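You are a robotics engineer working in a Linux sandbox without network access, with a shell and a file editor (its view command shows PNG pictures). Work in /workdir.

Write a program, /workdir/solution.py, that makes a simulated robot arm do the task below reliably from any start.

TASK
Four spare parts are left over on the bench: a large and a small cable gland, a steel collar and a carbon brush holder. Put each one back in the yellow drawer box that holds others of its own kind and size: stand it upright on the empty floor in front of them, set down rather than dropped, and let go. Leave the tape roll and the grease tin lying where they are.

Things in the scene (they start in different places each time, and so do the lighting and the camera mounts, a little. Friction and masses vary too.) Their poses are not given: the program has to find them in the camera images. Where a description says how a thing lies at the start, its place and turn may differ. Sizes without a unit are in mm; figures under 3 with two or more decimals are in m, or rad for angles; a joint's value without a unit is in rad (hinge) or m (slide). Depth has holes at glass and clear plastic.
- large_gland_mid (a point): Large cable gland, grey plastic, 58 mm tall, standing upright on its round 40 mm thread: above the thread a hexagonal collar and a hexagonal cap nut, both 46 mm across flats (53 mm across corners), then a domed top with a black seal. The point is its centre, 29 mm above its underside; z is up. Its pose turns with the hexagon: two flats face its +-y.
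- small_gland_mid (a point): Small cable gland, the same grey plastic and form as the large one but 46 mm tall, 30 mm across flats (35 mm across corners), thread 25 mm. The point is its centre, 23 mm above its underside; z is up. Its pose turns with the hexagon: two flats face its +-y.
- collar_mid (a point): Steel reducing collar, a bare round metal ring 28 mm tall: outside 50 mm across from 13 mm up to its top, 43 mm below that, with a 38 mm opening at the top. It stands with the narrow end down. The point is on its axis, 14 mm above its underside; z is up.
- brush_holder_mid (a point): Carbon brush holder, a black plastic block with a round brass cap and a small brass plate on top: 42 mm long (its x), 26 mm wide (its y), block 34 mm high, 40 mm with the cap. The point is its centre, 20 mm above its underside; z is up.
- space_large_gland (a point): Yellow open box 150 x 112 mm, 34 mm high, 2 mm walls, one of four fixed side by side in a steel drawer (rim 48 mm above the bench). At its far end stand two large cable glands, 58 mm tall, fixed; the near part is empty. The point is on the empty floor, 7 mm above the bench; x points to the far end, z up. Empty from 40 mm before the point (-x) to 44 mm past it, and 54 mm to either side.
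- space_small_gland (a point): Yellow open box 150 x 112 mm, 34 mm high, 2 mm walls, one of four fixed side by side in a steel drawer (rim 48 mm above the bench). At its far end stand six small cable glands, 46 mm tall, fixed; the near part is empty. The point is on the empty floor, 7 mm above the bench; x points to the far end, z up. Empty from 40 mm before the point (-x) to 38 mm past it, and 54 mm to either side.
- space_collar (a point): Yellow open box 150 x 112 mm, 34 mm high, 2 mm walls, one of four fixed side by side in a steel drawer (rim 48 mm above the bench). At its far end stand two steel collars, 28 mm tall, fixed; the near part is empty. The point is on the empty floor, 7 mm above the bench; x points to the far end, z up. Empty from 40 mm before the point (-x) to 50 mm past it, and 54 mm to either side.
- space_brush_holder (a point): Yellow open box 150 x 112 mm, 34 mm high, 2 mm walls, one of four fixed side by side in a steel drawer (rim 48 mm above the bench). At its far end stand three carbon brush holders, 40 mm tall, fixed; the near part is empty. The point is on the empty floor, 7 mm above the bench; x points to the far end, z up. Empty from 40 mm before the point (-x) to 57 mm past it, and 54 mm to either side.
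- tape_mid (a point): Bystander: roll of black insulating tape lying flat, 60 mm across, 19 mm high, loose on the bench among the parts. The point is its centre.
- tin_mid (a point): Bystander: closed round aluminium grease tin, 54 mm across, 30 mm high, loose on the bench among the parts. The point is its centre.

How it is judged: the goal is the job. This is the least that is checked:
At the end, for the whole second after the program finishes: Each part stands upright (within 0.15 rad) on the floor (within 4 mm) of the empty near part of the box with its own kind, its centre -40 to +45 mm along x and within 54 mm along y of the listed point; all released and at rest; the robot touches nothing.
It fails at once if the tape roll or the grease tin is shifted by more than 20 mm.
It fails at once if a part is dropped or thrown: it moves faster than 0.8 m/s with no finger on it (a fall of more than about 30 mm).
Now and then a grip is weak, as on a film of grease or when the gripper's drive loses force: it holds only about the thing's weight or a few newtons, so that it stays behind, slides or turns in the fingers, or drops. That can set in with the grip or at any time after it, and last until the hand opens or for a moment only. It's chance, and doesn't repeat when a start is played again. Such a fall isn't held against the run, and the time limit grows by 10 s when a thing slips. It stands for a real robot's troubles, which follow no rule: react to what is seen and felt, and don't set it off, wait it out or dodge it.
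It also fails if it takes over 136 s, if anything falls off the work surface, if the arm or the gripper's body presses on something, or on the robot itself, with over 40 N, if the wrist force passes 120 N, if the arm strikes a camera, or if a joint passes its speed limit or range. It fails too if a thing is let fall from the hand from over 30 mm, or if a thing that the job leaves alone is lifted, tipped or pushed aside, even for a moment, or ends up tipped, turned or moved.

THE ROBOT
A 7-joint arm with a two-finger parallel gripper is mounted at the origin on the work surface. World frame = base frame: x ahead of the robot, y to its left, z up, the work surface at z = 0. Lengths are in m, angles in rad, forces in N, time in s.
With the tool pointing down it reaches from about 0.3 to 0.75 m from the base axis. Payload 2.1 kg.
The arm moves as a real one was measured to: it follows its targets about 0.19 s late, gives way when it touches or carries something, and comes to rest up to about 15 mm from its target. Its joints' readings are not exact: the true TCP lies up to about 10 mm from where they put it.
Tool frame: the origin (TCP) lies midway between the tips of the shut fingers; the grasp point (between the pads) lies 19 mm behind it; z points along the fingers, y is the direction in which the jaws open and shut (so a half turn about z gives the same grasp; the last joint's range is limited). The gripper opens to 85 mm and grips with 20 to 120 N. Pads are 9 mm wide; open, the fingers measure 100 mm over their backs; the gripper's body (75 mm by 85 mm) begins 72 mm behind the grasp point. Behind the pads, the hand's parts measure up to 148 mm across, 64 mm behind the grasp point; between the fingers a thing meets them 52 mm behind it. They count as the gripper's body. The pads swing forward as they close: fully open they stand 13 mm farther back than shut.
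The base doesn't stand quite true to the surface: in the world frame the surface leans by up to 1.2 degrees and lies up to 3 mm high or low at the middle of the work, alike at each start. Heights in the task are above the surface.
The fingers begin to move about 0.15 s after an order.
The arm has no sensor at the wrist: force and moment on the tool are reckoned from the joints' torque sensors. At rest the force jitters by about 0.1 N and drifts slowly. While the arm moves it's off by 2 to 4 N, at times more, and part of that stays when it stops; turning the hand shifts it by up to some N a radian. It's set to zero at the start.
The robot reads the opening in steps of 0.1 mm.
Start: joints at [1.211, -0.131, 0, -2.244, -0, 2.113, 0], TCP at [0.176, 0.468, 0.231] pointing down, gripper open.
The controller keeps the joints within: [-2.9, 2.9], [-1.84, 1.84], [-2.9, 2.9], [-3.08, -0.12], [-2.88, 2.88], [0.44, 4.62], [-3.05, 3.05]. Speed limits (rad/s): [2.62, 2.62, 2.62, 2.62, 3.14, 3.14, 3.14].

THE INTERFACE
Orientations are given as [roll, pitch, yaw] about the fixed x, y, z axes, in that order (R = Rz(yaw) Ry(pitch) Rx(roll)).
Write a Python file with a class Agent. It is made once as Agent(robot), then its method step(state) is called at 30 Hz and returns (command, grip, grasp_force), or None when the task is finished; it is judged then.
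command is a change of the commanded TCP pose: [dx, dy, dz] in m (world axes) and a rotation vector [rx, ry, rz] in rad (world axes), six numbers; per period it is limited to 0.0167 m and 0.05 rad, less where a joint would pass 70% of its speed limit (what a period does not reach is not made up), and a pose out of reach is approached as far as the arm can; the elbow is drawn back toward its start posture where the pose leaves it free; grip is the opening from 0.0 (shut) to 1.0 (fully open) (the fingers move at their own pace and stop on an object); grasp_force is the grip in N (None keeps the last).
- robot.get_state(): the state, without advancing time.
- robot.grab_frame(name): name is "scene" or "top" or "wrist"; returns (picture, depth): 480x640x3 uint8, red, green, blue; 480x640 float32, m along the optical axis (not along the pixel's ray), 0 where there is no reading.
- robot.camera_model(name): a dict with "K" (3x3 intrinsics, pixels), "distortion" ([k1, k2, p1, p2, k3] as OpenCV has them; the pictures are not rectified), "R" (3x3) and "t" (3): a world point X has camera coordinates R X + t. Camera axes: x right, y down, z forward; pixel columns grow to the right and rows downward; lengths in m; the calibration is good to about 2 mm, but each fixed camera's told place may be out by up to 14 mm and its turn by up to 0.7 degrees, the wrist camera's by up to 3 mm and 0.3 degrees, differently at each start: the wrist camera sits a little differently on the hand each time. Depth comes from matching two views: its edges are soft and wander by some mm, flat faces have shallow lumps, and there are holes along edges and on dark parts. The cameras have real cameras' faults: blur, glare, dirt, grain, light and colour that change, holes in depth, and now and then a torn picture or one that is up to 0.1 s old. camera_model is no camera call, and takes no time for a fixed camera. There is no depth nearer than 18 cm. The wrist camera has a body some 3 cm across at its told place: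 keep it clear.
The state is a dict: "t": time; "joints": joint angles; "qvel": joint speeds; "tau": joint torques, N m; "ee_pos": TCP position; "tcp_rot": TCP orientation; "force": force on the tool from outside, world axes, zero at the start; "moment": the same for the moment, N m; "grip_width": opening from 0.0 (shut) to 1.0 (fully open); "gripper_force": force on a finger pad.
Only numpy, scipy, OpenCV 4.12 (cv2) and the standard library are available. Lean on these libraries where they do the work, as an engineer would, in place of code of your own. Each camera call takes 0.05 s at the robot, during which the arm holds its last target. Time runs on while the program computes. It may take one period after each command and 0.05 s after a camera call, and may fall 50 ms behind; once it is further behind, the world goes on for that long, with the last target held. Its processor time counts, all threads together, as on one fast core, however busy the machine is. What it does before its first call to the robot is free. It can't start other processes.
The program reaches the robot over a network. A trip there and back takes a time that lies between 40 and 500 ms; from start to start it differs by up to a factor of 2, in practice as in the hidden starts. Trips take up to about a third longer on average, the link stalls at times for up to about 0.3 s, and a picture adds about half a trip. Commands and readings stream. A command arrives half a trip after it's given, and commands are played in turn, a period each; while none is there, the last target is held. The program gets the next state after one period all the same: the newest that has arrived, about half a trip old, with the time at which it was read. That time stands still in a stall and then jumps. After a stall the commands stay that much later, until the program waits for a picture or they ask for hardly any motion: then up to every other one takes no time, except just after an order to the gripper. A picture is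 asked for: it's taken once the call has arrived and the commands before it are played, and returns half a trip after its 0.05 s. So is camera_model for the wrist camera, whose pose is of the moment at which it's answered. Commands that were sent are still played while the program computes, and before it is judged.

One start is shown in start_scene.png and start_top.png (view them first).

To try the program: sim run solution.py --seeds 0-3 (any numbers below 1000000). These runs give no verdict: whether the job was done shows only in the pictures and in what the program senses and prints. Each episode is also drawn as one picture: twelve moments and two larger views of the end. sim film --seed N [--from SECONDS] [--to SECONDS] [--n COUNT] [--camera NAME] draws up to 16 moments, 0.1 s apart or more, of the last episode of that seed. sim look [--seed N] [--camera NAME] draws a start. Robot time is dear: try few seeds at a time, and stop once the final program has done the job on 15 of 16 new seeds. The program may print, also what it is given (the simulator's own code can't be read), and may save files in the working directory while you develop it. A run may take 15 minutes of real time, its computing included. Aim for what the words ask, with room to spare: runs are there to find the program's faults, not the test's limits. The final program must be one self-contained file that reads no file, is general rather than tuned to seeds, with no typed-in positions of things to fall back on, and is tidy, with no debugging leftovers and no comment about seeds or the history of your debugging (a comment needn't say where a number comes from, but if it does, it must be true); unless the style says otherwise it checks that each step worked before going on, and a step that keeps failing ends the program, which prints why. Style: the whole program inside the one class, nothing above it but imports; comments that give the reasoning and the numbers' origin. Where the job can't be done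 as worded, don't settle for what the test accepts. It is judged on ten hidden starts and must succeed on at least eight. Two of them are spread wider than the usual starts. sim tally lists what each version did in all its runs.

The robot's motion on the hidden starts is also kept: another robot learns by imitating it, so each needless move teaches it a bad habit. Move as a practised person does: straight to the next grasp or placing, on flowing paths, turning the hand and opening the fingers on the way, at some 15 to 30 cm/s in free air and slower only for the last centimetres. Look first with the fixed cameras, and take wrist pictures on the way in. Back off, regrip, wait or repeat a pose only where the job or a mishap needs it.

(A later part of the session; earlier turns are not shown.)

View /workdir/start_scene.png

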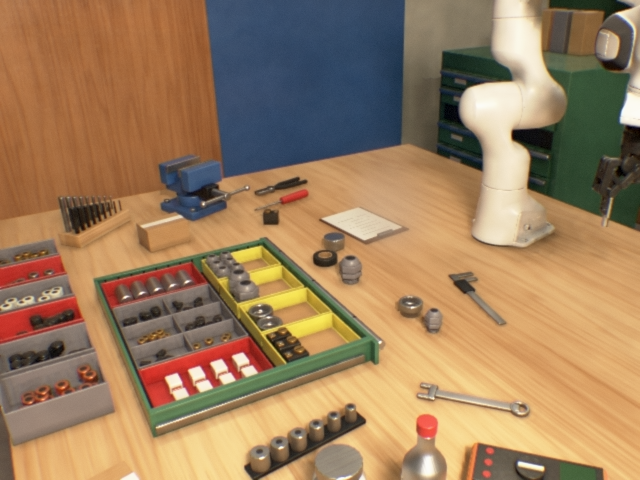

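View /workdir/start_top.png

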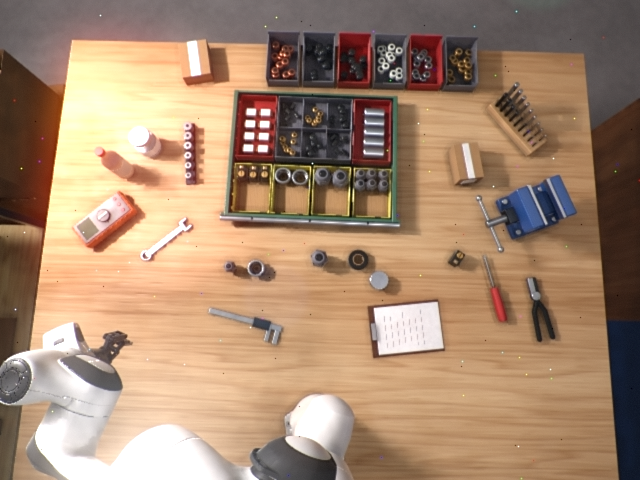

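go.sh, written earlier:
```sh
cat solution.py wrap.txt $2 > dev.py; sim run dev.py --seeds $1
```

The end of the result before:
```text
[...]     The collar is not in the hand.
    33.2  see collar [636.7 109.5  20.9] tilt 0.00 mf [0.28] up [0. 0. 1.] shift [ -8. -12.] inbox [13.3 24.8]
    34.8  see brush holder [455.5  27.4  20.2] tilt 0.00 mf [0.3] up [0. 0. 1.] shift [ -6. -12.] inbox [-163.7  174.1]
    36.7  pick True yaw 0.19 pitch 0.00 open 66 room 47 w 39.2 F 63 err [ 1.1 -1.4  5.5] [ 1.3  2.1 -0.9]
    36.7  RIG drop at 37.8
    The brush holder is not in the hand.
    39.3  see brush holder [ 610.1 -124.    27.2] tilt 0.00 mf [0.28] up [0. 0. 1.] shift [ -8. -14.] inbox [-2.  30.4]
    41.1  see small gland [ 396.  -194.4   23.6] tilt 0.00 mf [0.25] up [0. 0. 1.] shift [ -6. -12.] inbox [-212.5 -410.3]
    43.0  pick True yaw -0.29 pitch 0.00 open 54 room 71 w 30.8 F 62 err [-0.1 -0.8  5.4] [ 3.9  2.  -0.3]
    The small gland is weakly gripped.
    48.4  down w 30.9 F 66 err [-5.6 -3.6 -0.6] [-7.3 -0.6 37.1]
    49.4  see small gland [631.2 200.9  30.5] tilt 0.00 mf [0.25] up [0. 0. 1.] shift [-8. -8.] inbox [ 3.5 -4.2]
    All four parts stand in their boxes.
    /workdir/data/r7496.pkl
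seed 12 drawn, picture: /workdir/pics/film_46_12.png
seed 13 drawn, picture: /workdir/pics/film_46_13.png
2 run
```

```bash
cd /workdir && cat solution.py
```

```bash
cd /workdir && sim tally; cat go.sh; ls
```

```text
from itertools import permutations, product
from types import SimpleNamespace

import cv2
import numpy as np
from scipy import ndimage
from scipy.optimize import least_squares, linear_sum_assignment
from scipy.spatial.transform import Rotation


class Agent:
    """Puts four spare parts back into their drawer boxes.

    One top picture gives a height map of the bench, with the drawer, the boxes'
    contents and the loose things. Plans are made in that map's frame (x, y, height
    over the bench). That camera and the arm may each be out by 10 mm or more, so
    on the way in to each grasp and placing a wrist picture is laid over the map; it
    ties the map to the arm just there. Shapes are told by depth, since the light
    ranges from black to washed out.

    The job is a generator that yields once per control period.
    A hand pose is [x, y, z, yaw, pitch], with pitch about the jaws' axis.
    """

    PERIOD = 1 / 30

    # Length, width and height from the task; a gland's length is across its corners.
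    SIZE = {'large gland': (0.053, 0.046, 0.058), 'small gland': (0.035, 0.030, 0.046),
            'collar': (0.050, 0.050, 0.028), 'brush holder': (0.042, 0.026, 0.040),
            'tape': (0.060, 0.060, 0.019), 'tin': (0.054, 0.054, 0.030)}
    PARTS = ('large gland', 'small gland', 'brush holder', 'collar')  # tallest first

    # The drawer's frame has its origin at the middle of the front bar, x inward.
    # Measured in wrist depth: the boxes' centre lines, and how far in the task's point lies.
    BOX_Y = (-0.18, -0.06, 0.06, 0.18)
    SPACE_X = 0.062
    BOX_FLOOR = 0.007

    # The map covers all that the arm can reach in front of it, in 2 mm cells.
    CELL = 0.002
    ORIGIN = np.array([0.10, -0.65])
    SHAPE = (450, 650)

    MAX_OPENING = 0.085
    GRIP_FORCE = 60.0   # ample for parts of a few newtons
    SURE_TOUCH = 13.0   # more force than the arm's own motion shows
    TIP_HEIGHT = 0.005  # deep grasp, with room for the arm's few mm of error in height
    LOOK_HEIGHT = 0.115  # keeps the tallest part beyond the wrist camera's blind 18 cm
    CARRY_HEIGHT = 0.078  # a carried underside clears the 65 mm of the fixed glands
    SPEED = 0.19        # mean over a leg; its peak is 1.57 times that
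    TURN_RATE = 0.85    # likewise; the peak stays under the limit of 1.5 rad/s
    GOOD_FIT = 0.45     # a clear view of the right part scores 0.2 to 0.35
    ATTEMPTS = 14       # looks and grasps per part: two as a rule, several more after a fall

    def __init__(self, robot):
        self.models = {kind: self.make_model(kind) for kind in self.SIZE}
        self.grid = self.ORIGIN + self.CELL * np.moveaxis(np.indices(self.SHAPE), 0, -1)
        self.robot = robot
        self.rays = {}
        self.state = robot.get_state()
        self.home = np.r_[self.state['ee_pos'], self.state['tcp_rot'][2], 0.0]

        # The wrist camera's pose on the hand is taken once, while the arm is at rest.
        self.cameras = {name: robot.camera_model(name) for name in ('top', 'wrist')}
        wrist, hand = self.cameras['wrist'], self.measured_rotation()
        self.eye_rotation = hand.inv().as_matrix() @ wrist['R'].T
        self.eye_position = hand.inv().apply(-wrist['R'].T @ wrist['t'] - self.home[:3])

        self.reference = self.home.copy()  # where the hand should be now
        self.goal = self.home.copy()       # where it will be when all legs are done
        self.legs = []
        self.bias = np.zeros(6)            # added to the reference so that the arm meets it
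        self.history = [np.r_[self.state['t'], self.reference, self.bias, self.home[:3]]]
        self.touching = False
        self.sent = (self.home[:3].copy(), hand)
        self.opening = self.MAX_OPENING
        self.shift = np.zeros(2)           # arm frame minus map frame, at the last look
        self.job = self.run()

    def step(self, state):
        self.state = state
        try:
            next(self.job)
        except StopIteration:
            return None
        except RuntimeError as reason:
            print('Stopped:', reason)
            return None
        return self.command(), min(self.opening / self.MAX_OPENING, 1.0), self.GRIP_FORCE

    # ------------------------------------------------------------------ the job

    def run(self):
        self.survey()
        self.to_do = list(min(permutations(self.PARTS), key=self.route_length))
        while self.to_do:
            yield from self.put_away(self.to_do[0])
            self.to_do.pop(0)
        yield from self.settle()
        print('All four parts stand in their boxes.')

    def route_length(self, order):
        stops = [self.home[:2]]
        for kind in order:
            stops += [self.parts[kind].centre[:2], self.spaces[kind]]
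        return np.linalg.norm(np.diff(stops, axis=0), axis=1).sum()

    def put_away(self, kind):
        """Each step acts on the part as it was last seen, and ends by seeing it again."""
        for _ in range(self.ATTEMPTS):
            if not self.parts[kind].exact:
                yield from self.approach(kind)
            elif not self.is_home(kind):
                yield from self.handle(kind)
            if self.is_home(kind):
                return
        raise RuntimeError(f'the {kind} is not in its box after {self.ATTEMPTS} steps')

    def handle(self, kind):
        """Move a standing part to its box, or get a fallen one a step nearer to standing."""
        part = self.parts[kind]
        grasp = self.choose_grasp(kind, part)
        if grasp.room < -0.002:  # the map's edges are no sharper than that
            raise RuntimeError(f'there is no room for the fingers around the {kind}')
        spot = self.choose_spot(kind, part, grasp) if part.tilt else None
        done = yield from self.pick(grasp)
        if done:
            done = yield from self.carry(kind, grasp, spot)
        where = self.state['ee_pos'][:2] - self.shift
        yield from self.withdraw()
        if done and spot is None:
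            # All went as planned, so a glance on the way up is check enough.
            yield from self.locate(kind, where, disturbed=False, at_rest=False)
            return
        print(f'The {kind}', 'had fallen and was set down anew.' if done else 'is not in the hand.')
        self.opening = self.MAX_OPENING
        self.move([*where, self.LOOK_HEIGHT, self.goal[3], 0.0])
        yield from self.settle()
        yield from self.locate(kind, where, disturbed=True)
        if not done:
            self.doubt_neighbours(where, self.parts[kind].centre[:2])

    def doubt_neighbours(self, *places):
        """Parts already put away are looked at again if a falling one may have hit them."""
        for kind, part in self.parts.items():
            if kind not in self.to_do and np.hypot(*(places - part.centre[:2]).T).min() < 0.09:
                part.exact = False
                self.to_do.insert(1, kind)

    def is_home(self, kind):
        """Upright on its box's floor, well inside the task's bounds."""
        part = self.parts[kind]
        x, y = self.turn(part.centre[:2] - self.spaces[kind], -self.drawer[2])
        lift = part.centre[2] - self.SIZE[kind][2] / 2 - self.BOX_FLOOR
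        return part.tilt == 0 and abs(lift) < 0.004 and abs(x) < 0.033 and abs(y) < 0.045

    def approach(self, kind):
        """Fly over the part, turning and opening on the way, and measure it from there."""
        part = self.parts[kind]
        yaw = self.goal[3]
        if part.tilt == 0:
            grasp = self.choose_grasp(kind, part)
            yaw, self.opening = grasp.pose[3], grasp.opening
        height = max(self.LOOK_HEIGHT, part.centre[2] + 0.085)
        self.move([*part.centre[:2], height, yaw, 0.0])
        yield from self.settle()
        yield from self.locate(kind, part.centre[:2], part.disturbed)

    def locate(self, kind, where, disturbed, at_rest=True):
        """Update the part's pose: from here, else from higher up, else by the top camera."""
        in_place = at_rest and not disturbed
        for attempt in range(4):
            if attempt == 2:
                self.opening = self.MAX_OPENING
                self.move([*where, 0.20, self.drawer[2], 0.0])
            elif attempt == 3:
                self.move(self.home, mapped=False)
                yield from self.settle()
                where = self.spot_from_top(kind, where)
                self.move([*where, 0.16, self.drawer[2], 0.0])
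            if attempt:
                yield from self.settle()
                disturbed = at_rest = True
            view = self.look(self.scene(without=None if in_place else kind), at_rest)
            part = self.find(kind, view, where, disturbed)
            if part is not None:
                # Exact enough to grasp by only if seen from above, with the arm at rest.
                offset = part.centre[:2] + self.shift - self.state['ee_pos'][:2]
                part.exact = at_rest and np.hypot(*offset) < 0.05
                self.parts[kind] = part
                return
        raise RuntimeError(f'the {kind} cannot be found')

    def pick(self, grasp):
        """Go down and grip. False, with the fingers open again, if that fails."""
        self.opening = grasp.opening
        target = self.to_arm(grasp.pose)
        grasp.unloaded = self.state['force'][2]
        # The hand is lined up by the time the fingers get down beside the part.
        across = self.add_leg(np.r_[target[:2], self.goal[2], target[3:]], least=0.3)
        delay = max(across - (0.1 if target[4] else 0.45), 0.0)
        delay += self.add_leg(target + [0, 0, 0.02, 0, 0], delay, least=0.7)
        self.add_leg(target, delay - 0.35, least=0.6)
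        # The last mm are covered while the order to close is on its way.
        if (yield from self.settle(0.004, slow=0.07, stop=lambda: self.bumped(grasp.unloaded))):
            self.halt(pressing=True)
            return False
        if not (yield from self.grip(grasp)):
            return False
        grasp.too_high = self.state['ee_pos'][2] - target[2]
        return True

    def grip(self, grasp):
        """Close the jaws. False, with them open again, unless they meet the right width."""
        self.touching = True
        self.opening = 0.0
        before = self.width()
        yield from self.wait_for(lambda: self.width() < before - 0.001, 1.2)
        while before - self.width() > 0.001:
            before = self.width()
            yield from self.wait_for(lambda: False, 0.05)
        grasp.held = self.width()
        # The fingers flex, so the reading is up to 6 mm off the true width.
        if abs(grasp.held - grasp.width) < 0.011 and self.state['gripper_force'] > 1:
            return True
        yield from self.release(grasp)
        return False

    def carry(self, kind, grasp, spot):
        """Take the part to its box, or to a spot on the bench, and set it down.

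        False if it did not get there.
        """
        def lost():
            # The jaws close on nothing; a hexagon that turns onto its flats gives only 7 mm.
            return self.width() < grasp.held - 0.012 and self.state['gripper_force'] < 1

        def failing_at_lift_off():
            weak = self.state['gripper_force'] < 0.6 * self.GRIP_FORCE
            return weak and np.hypot(*(self.reference - start)[:2]) < 0.008

        def snagged():
            # No part weighs anything like this: a wall has been gripped along with it.
            return unloaded - self.state['force'][2] > 1.5 * self.SURE_TOUCH

        pose = spot
        if spot is None:
            pose = np.r_[self.spaces[kind], self.BOX_FLOOR + grasp.above, self.drawer[2], 0.0]
        start, scene = self.goal.copy(), self.scene(without=kind)
        tallest = self.sample(cv2.dilate(scene, np.ones((35, 35), np.uint8)),
                              np.linspace(grasp.pose[:2], pose[:2], 40)).max()
        underside = max(self.CARRY_HEIGHT, tallest + 0.012, grasp.pose[2] - grasp.above + 0.05)
        over = np.r_[pose[:2], underside + max(grasp.above, pose[2] - self.BOX_FLOOR), pose[3:]]

        unloaded = grasp.unloaded
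        for regrips_left in (2, 1, 0):
            self.touching = False
            self.move(over, rise_first=True)
            troubled = yield from self.settle(
                stop=lambda: lost() or snagged() or (regrips_left and failing_at_lift_off()))
            if not troubled:
                break
            stuck = snagged()
            self.halt()
            if not lost():
                # A grip that gives way so early would drop the part, so it goes back down.
                print(f'The {kind} is', 'caught on something.' if stuck else 'weakly gripped.')
                self.add_leg(start, least=0.5)
                if (yield from self.settle(stop=lambda: lost() or self.bumped(unloaded))):
                    self.halt(pressing=True)
            if lost():
                return False
            yield from self.release(grasp)
            if stuck or not (yield from self.grip(grasp)):
                return False

        if spot is None:
            self.look(scene, ceiling=underside - 0.015)
        yield from self.set_down(self.to_arm(pose) + [0, 0, grasp.too_high, 0, 0], lost)
        if lost():
            return False
        yield from self.release(grasp)
        return True

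    def set_down(self, target, lost):
        """Lower until the floor is felt, or the part is lost."""
        def felt():
            # Motion alone reads as 2 to 4 N, so a light touch counts only near the floor.
            near = self.state['ee_pos'][2] < target[2] + 0.005
            return self.state['force'][2] - unloaded > (4.5 if near else self.SURE_TOUCH)

        unloaded = self.state['force'][2]
        self.add_leg(np.r_[target[:2], self.goal[2], target[3:]], least=0.3)
        quick = self.add_leg(target + [0, 0, 0.010, 0, 0], least=0.65)
        # The last stretch is slow and aims under the floor, which is known to a few mm.
        self.add_leg(target - [0, 0, 0.020, 0, 0], delay=quick - 0.4, least=1.25)
        stopped = yield from self.settle(tolerance=0.03, stop=lambda: lost() or felt())
        if not stopped and self.state['ee_pos'][2] < target[2] - 0.015:
            raise RuntimeError('no floor was felt where the part should stand')
        self.halt(pressing=True)

    def release(self, grasp):
        """Open just enough to clear the part, since the box's walls are close."""
        self.touching = True
        self.opening = min(max(self.width() + 0.012, grasp.width + 0.016), self.MAX_OPENING)
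        before = self.width()
        yield from self.wait_for(lambda: self.width() > self.opening - 0.006, 1.5)
        if self.width() < min(before + 0.003, self.opening - 0.006):
            raise RuntimeError('the fingers do not open')

    def withdraw(self):
        """Straight up, to where the wrist camera has depth."""
        self.touching = False
        height = self.to_arm([*(self.goal[:2] - self.shift), self.LOOK_HEIGHT, 0, 0])[2]
< truncated lines 315-701 >
...] > self.ground[i, j] + 0.009
        firm = points[raised & blob[i, j] & view.firm[near]]
        if len(firm) < 100:
            return np.inf, None
        top = np.percentile(firm[:, 2], 92)
        fringe = cv2.dilate(np.uint8(blob), np.ones((7, 7), np.uint8)) > 0
        upper = (points[:, 2] > top - self.SIZE[kind][2] / 3) & (points[:, 2] < top + 0.004)
        middle, yaw = self.outline(kind, points[raised & fringe[i, j] & upper])
        firm = firm[::len(firm) // 600 + 1]

        standing = [(yaw, 0, 0), (yaw + np.pi, 0, 0)]
        misfit, part = self.fit(kind, firm, view, np.r_[middle, top], standing)
        if disturbed or misfit > self.GOOD_FIT or part.tilt > 0.2:
            starts = standing + self.fallen_poses(kind, firm, yaw)
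            misfit, part = self.fit(kind, firm, view, np.r_[middle, top], starts)
        if part.tilt < 0.2:
            part = self.upright(part.centre, yaw)
        part.disturbed = disturbed
        part.surroundings = np.where(fringe, np.float32(np.nan), view.heights)
        return misfit, part

    @staticmethod
    def outline(kind, points):
        """Middle and turn of the outline of a part's upper points."""
        hull = cv2.convexHull(np.float32(1000 * points[:, :2]))
        middle, (a, b), degrees = cv2.minAreaRect(hull)
        yaw = np.radians(degrees + 90 * (b > a))
        if kind != 'brush holder':
            # A hexagon's corners show as the sixth harmonic of its reach in each direction.
            angles = np.linspace(0, 2 * np.pi, 72, endpoint=False)
            reach = ((hull[:, 0] - middle) @ [np.cos(angles), np.sin(angles)]).max(axis=0)
            yaw = np.angle(reach @ np.exp(6j * angles)) / 6
        return np.array(middle) / 1000, yaw

    @staticmethod
    def fallen_poses(kind, points, yaw):
        """ZYZ angles of the ways a part can lie on its side or stand on its head."""
        flat = points[:, :2] - points[:, :2].mean(axis=0)
        x, y = np.linalg.svd(flat, full_matrices=False)[2][0]
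        spins = {'collar': (0,), 'brush holder': np.arange(4) * np.pi / 2}.get(kind, (np.pi / 6,))
        lying = [(np.arctan2(y, x) + k * np.pi / 2, np.pi / 2, spin)
                 for k in range(4) for spin in spins]
        return lying + [(yaw, np.pi, 0), (yaw + np.pi, np.pi, 0)]

    def fit(self, kind, points, view, summit, starts):
        """Fit the solid to the points from each start; the best misfit and its pose."""
        fits = []
        for angles in starts:
            start = Rotation.from_euler('ZYZ', angles)
            centre = summit - [0, 0, start.apply(self.models[kind].surface)[:, 2].max()]
            fit = least_squares(
                lambda p: self.distances(kind, p[:3], Rotation.from_rotvec(p[3:]) * start, points),
                np.r_[centre, 0, 0, 0], loss='soft_l1', f_scale=0.001,
                x_scale=[0.02] * 3 + [1] * 3, max_nfev=15, ftol=1e-3)
            rotation = Rotation.from_rotvec(fit.x[3:]) * start
            part = SimpleNamespace(centre=fit.x[:3], rotation=rotation,
                                   tilt=np.arccos(np.clip(rotation.as_matrix()[2, 2], -1, 1)))
            # The two ends look much alike from above, and landing on its head is rare.
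            fits.append((self.misfit(kind, part, points, view) + 0.02 * (part.tilt > 2.5), part))
        return min(fits, key=lambda fit: fit[0])

    def misfit(self, kind, part, points, view):
        """Small if the points lie on the solid, and it fills no space that is seen empty."""
        off = np.minimum(np.abs(self.distances(kind, part.centre, part.rotation, points)), 0.005)
        surface = part.centre + part.rotation.apply(self.models[kind].surface)
        astray = (view.behind(surface) > 0.005) | (surface[:, 2] < -0.003)
        return off.mean() / 0.002 + 3 * astray.mean()

    # ------------------------------------------------------------------- shapes

    def solid(self, kind, x, y, z):
        """Whether points lie in the upright thing; z counts from its underside.

        Sizes are the task's; the finer proportions were read off wrist pictures.
        """
        length, width, height = self.SIZE[kind]
        r = np.hypot(x, y)
        if kind == 'collar':
            body = np.where(z < 0.013, (r < 0.0215) & (r > 0.016), (r < 0.025) & (r > 0.019))
        elif kind == 'brush holder':
            block = (np.abs(x) < length / 2) & (np.abs(y) < width / 2) & (z < 0.034)
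            plate = (np.abs(x + 0.013) < 0.005) & (np.abs(y) < 0.006) & (z < 0.037)
            body = block | plate | (np.hypot(x - 0.008, y) < 0.009)
        elif kind in ('tape', 'tin'):
            body = (r < length / 2) & (r > (0.014 if kind == 'tape' else -1))
        else:
            hexagon = np.maximum(np.abs(y), np.abs(y) / 2 + np.abs(x) * 0.866) < width / 2
            level = z / height
            rise = (level - 0.79) / 0.21
            dome = r < width / 2 * (0.96 - 0.18 * rise - 0.16 * rise ** 6)
            thread = r < (0.020 if kind == 'large gland' else 0.0125)
            body = np.select([level < 0.23, level < 0.43, level < 0.53, level < 0.79],
                             [thread, hexagon, r < 0.46 * width, hexagon], dome)
        return body & (z > 0) & (z < height)

    def make_model(self, kind):
        """Signed distances on a 1 mm grid about the thing's centre, and points on its surface."""
        x, y, z = (np.indices((90, 90, 90)) - 44.5) / 1000
        inside = self.solid(kind, x, y, z + self.SIZE[kind][2] / 2)
        field = np.where(inside, 0.5 - ndimage.distance_transform_edt(inside),
                         ndimage.distance_transform_edt(~inside) - 0.5) / 1000
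        shell = inside & (field > -0.0006)
        return SimpleNamespace(field=field, surface=np.c_[x[shell], y[shell], z[shell]][::7])

    def distances(self, kind, centre, rotation, points):
        local = (points - centre) @ rotation.as_matrix()
        return ndimage.map_coordinates(self.models[kind].field, local.T * 1000 + 44.5,
                                       order=1, mode='nearest')

    @staticmethod
    def upright(centre, yaw):
        return SimpleNamespace(centre=centre, rotation=Rotation.from_euler('z', yaw), tilt=0,
                               disturbed=False, exact=False, surroundings=None)

    # ------------------------------------------------------------------- motion

    def add_leg(self, pose, delay=0.0, least=0.4):
        """Add a straight, eased leg. Legs that overlap in time add up to a rounded path."""
        change = pose - self.goal
        duration = max(np.linalg.norm(change[:3]) / self.SPEED,
                       np.linalg.norm(change[3:]) / self.TURN_RATE, least)
        self.legs.append(SimpleNamespace(change=change, time=-delay, duration=duration))
        self.goal = np.array(pose, float)
        return duration

    def move(self, pose, mapped=True, rise_first=False):
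        pose = self.to_arm(pose) if mapped else pose
        delay = 0.0
        if rise_first:
            # At 55 % of the rise the sideways leg starts, so gently that the part is
            # over the drawer's rim before it has gone 1 cm.
            delay = 0.55 * self.add_leg(np.r_[self.goal[:2], pose[2], self.goal[3:]], least=0.6)
        self.add_leg(pose, delay)

    def halt(self, pressing=False):
        """Drop the plan. On contact, also take back what the lagging arm has not yet gone."""
        self.legs = []
        self.goal = self.reference.copy()
        if pressing:
            self.goal[2] = max(self.goal[2], self.state['ee_pos'][2] - 0.001)

    def follow(self, stop=lambda: False):
        """Send out the legs. True if `stop` cut them short."""
        while self.legs:
            if stop():
                return True
            yield
        return False

    def settle(self, tolerance=0.012, slow=0.04, stop=lambda: False):
        """Follow the legs until the arm itself has arrived. True if `stop` came first."""
        if (yield from self.follow(stop)):
            return True
        last = self.state
        for waited in range(60):
            yield
            if stop():
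                return True
            dt = self.state['t'] - last['t']
            if dt > 0.02:
                speed = np.linalg.norm(self.state['ee_pos'] - last['ee_pos']) / dt
                error = np.linalg.norm(self.state['ee_pos'] - self.goal[:3])
                angle = (self.measured_rotation() * self.rotation(*self.goal[3:]).inv()).magnitude()
                # Friction can hold the arm a few mm off; that is not worth a long wait.
                if speed < slow and angle < 0.05 and error < tolerance + 0.0002 * waited:
                    return False
                last = self.state
        raise RuntimeError('the arm does not get to its target')

    def wait_for(self, condition, seconds):
        start = self.state['t']
        while not condition() and self.state['t'] - start < seconds:
            yield

    def command(self):
        """The change of commanded pose for this period."""
        for leg in self.legs:
            leg.time += self.PERIOD
        self.legs = [leg for leg in self.legs if leg.time < leg.duration]
        self.reference = self.goal - sum(
            leg.change * (1 + np.cos(np.pi * max(leg.time, 0) / leg.duration)) / 2
            for leg in self.legs)
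        self.correct()
        position = self.reference[:3] + self.bias[:3]
        rotation = Rotation.from_rotvec(self.bias[3:]) * self.rotation(*self.reference[3:])
        move, turn = position - self.sent[0], (rotation * self.sent[1].inv()).as_rotvec()
        move *= 0.016 / max(np.linalg.norm(move), 0.016)
        turn *= 0.049 / max(np.linalg.norm(turn), 0.049)
        self.sent = (self.sent[0] + move, Rotation.from_rotvec(turn) * self.sent[1])
        return np.r_[move, turn]

    def correct(self):
        """Integrate away the offset that joint friction leaves.

        The readings trail the commands by about 0.27 s (arm and link together), but not
        reliably, so an axis is corrected only while its reference is nearly still.
        """
        now = self.state['t']
        dt = min(now - self.history[-1][0], 0.07)
        position = self.state['ee_pos']
        self.history = self.history[-24:] + [np.r_[now, self.reference, self.bias, position]]
        if self.touching:
            return
        past = np.array(self.history)
        then = np.array([np.interp(now - 0.27, past[:, 0], column) for column in past.T])
        due, old_bias, old_position = then[1:6], then[6:12], then[12:]
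        span = np.ptp(past[past[:, 0] >= min(now - 0.5, past[-2, 0]), 1:6], axis=0)
        still = np.exp(-(np.r_[span[:3] / 0.010, [span[4] / 0.06] * 2, span[3] / 0.06]) ** 2)
        error = np.r_[due[:3] - position,
                      (self.rotation(*due[3:]) * self.measured_rotation().inv()).as_rotvec()]
        error -= self.bias - old_bias  # what is on its way is not asked for twice
        # At speed the error is mostly inertia's and passes by itself, so the gain is low
        # on the way down and nil while the hand travels.
        gain = 1.0 + 2.5 * np.exp(-(np.linalg.norm(span[:3]) / 0.035) ** 2)
        gain *= np.exp(-(np.hypot(*(position - old_position)[:2]) / 0.02) ** 2)
        limit = np.repeat([0.025, 0.3], 3)
        self.bias = np.clip(self.bias + gain * dt * still * np.clip(error, -limit / 3, limit / 3),
                            -limit, limit)

    def width(self):
        return self.state['grip_width'] * self.MAX_OPENING

    # ----------------------------------------------------------------- geometry

    def measured_rotation(self):
        return Rotation.from_euler('xyz', self.state['tcp_rot'])

    @staticmethod
    def rotation(yaw, pitch):
        return Rotation.from_euler('xyz', [np.pi, pitch, yaw])

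    @staticmethod
    def heading(rotation):
        x, y, _ = rotation.apply([1, 0, 0])
        return np.arctan2(y, x)

    @staticmethod
    def turn(xy, angle):
        x, y = np.moveaxis(np.asarray(xy), -1, 0)
        c, s = np.cos(angle), np.sin(angle)
        return np.stack([c * x - s * y, s * x + c * y], axis=-1)

    def to_arm(self, pose):
        xy = np.asarray(pose[:2]) + self.shift
        return np.r_[xy, pose[2] + self.bench @ [*xy, 1], pose[3:]]

    def in_drawer(self, xy):
        return np.moveaxis(self.turn(xy - self.drawer[:2], -self.drawer[2]), -1, 0)

    def from_drawer(self, xy):
        return self.drawer[:2] + self.turn(xy, self.drawer[2])

    def cell(self, xy):
        return np.rint((xy - self.ORIGIN) / self.CELL).astype(int)

    def disc(self, centre, radius):
        i, j = self.cell(centre[:2])
        mask = np.zeros(self.SHAPE, np.uint8)
        return cv2.circle(mask, (int(j), int(i)), round(radius / self.CELL), 1, -1) > 0

    def sample(self, image, xy):
        return ndimage.map_coordinates(image, ((xy - self.ORIGIN) / self.CELL).T,
                                       order=1, output=float)

    def camera_points(self, name, depth, seen):
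        if name not in self.rays:
            camera = self.cameras[name]
            pixels = np.float32(np.indices(depth.shape)[::-1].reshape(2, -1).T)
            rays = cv2.undistortPoints(pixels[:, None], camera['K'], camera['distortion'])
            self.rays[name] = np.dstack([rays.reshape(*depth.shape, 2), np.ones_like(depth)])
        return self.rays[name][seen] * depth[seen, None]

    @staticmethod
    def level(points, sample, middle, radius):
        """Fit the bench z = a x + b y + c to a sample; the points' z become heights over it."""
        near = np.hypot(*(sample[:, :2] - middle).T) < radius
        some = sample[near & (np.abs(sample[:, 2]) < 0.06)]
        if len(some) < 200:
            raise RuntimeError('the camera does not show the bench')
        rows = np.c_[some[:, :2], np.ones(len(some))]
        plane = np.array([0, 0, np.percentile(some[:, 2], 35)])
        for band in (0.015, 0.008, 0.005, 0.003, 0.003, 0.002):
            near = np.abs(some[:, 2] - rows @ plane) < band
            plane = np.linalg.lstsq(rows[near], some[near, 2], rcond=None)[0]
        points[:, 2] -= points[:, :2] @ plane[:2] + plane[2]
        return plane

    def rasterise(self, xy, values):
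        """The highest value in each cell; gaps of a cell are filled, the rest is NaN."""
        i, j = self.cell(xy).T
        inside = (i >= 0) & (i < self.SHAPE[0]) & (j >= 0) & (j < self.SHAPE[1])
        image = np.full(self.SHAPE[0] * self.SHAPE[1], -1, np.float32)
        np.maximum.at(image, (i * self.SHAPE[1] + j)[inside], np.float32(values[inside]))
        image = image.reshape(self.SHAPE)
        known = np.float32(image > -1)
        count = cv2.boxFilter(known, -1, (3, 3), normalize=False)
        total = cv2.boxFilter(image * known, -1, (3, 3), normalize=False)
        filled = np.where(count > 0.5, total / np.maximum(count, 1), np.float32(np.nan))
        return np.where(known > 0, image, filled)
```

```text
version 1, dump.py: 1 runs, on seeds 0; peak wrist force 0 N, highest fall 0 mm, largest shift of a thing to be left alone 0 mm
version 2, dump.py: 15 runs, on seeds 1-15; peak wrist force 0 N, highest fall 0 mm, largest shift of a thing to be left alone 0 mm
version 3, exp1.py: 2 runs, on seeds 0-1; peak wrist force 2 N, highest fall 0 mm, largest shift of a thing to be left alone 0 mm
version 4, dev.py: 2 runs, on seeds 0-1; peak wrist force 15 N, highest fall 0 mm, largest shift of a thing to be left alone 0 mm
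version 5, dev.py: 4 runs, on seeds 2-5; peak wrist force 15 N, highest fall 0 mm, largest shift of a thing to be left alone 0 mm
version 6, dev.py: 2 runs, on seeds 6-7; peak wrist force 10 N, highest fall 55 mm, largest shift of a thing to be left alone 0 mm
version 7, dev.py: 4 runs, on seeds 6-9; peak wrist force 19 N, highest fall 62 mm, largest shift of a thing to be left alone 0 mm
version 8, dev.py: 6 runs, on seeds 16-21; peak wrist force 13 N, highest fall 16 mm, largest shift of a thing to be left alone 0 mm
version 9, dev.py: 2 runs, on seeds 9-10; peak wrist force 17 N, highest fall 56 mm, largest shift of a thing to be left alone 1 mm
version 10, dev.py: 4 runs, on seeds 22-25; peak wrist force 12 N, highest fall 0 mm, largest shift of a thing to be left alone 0 mm
version 11, dev.py: 2 runs, on seeds 11-12; peak wrist force 91 N, highest fall 58 mm, largest shift of a thing to be left alone 0 mm
version 12, dev.py: 2 runs, on seeds 12-13; peak wrist force 18 N, highest fall 51 mm, largest shift of a thing to be left alone 4 mm
The program as it stands hasn't run.
cat solution.py wrap.txt $2 > dev.py; sim run dev.py --seeds $1
data
dev.py
drop.txt
dump.py
exp1.py
gather.py
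go.sh
lg.py
lib.py
off.py
p.py
p1.py
pics
rp.py
solution.py
sp.py
start_scene.png
start_top.png
sysid.py
v.py
wrap.txt
```

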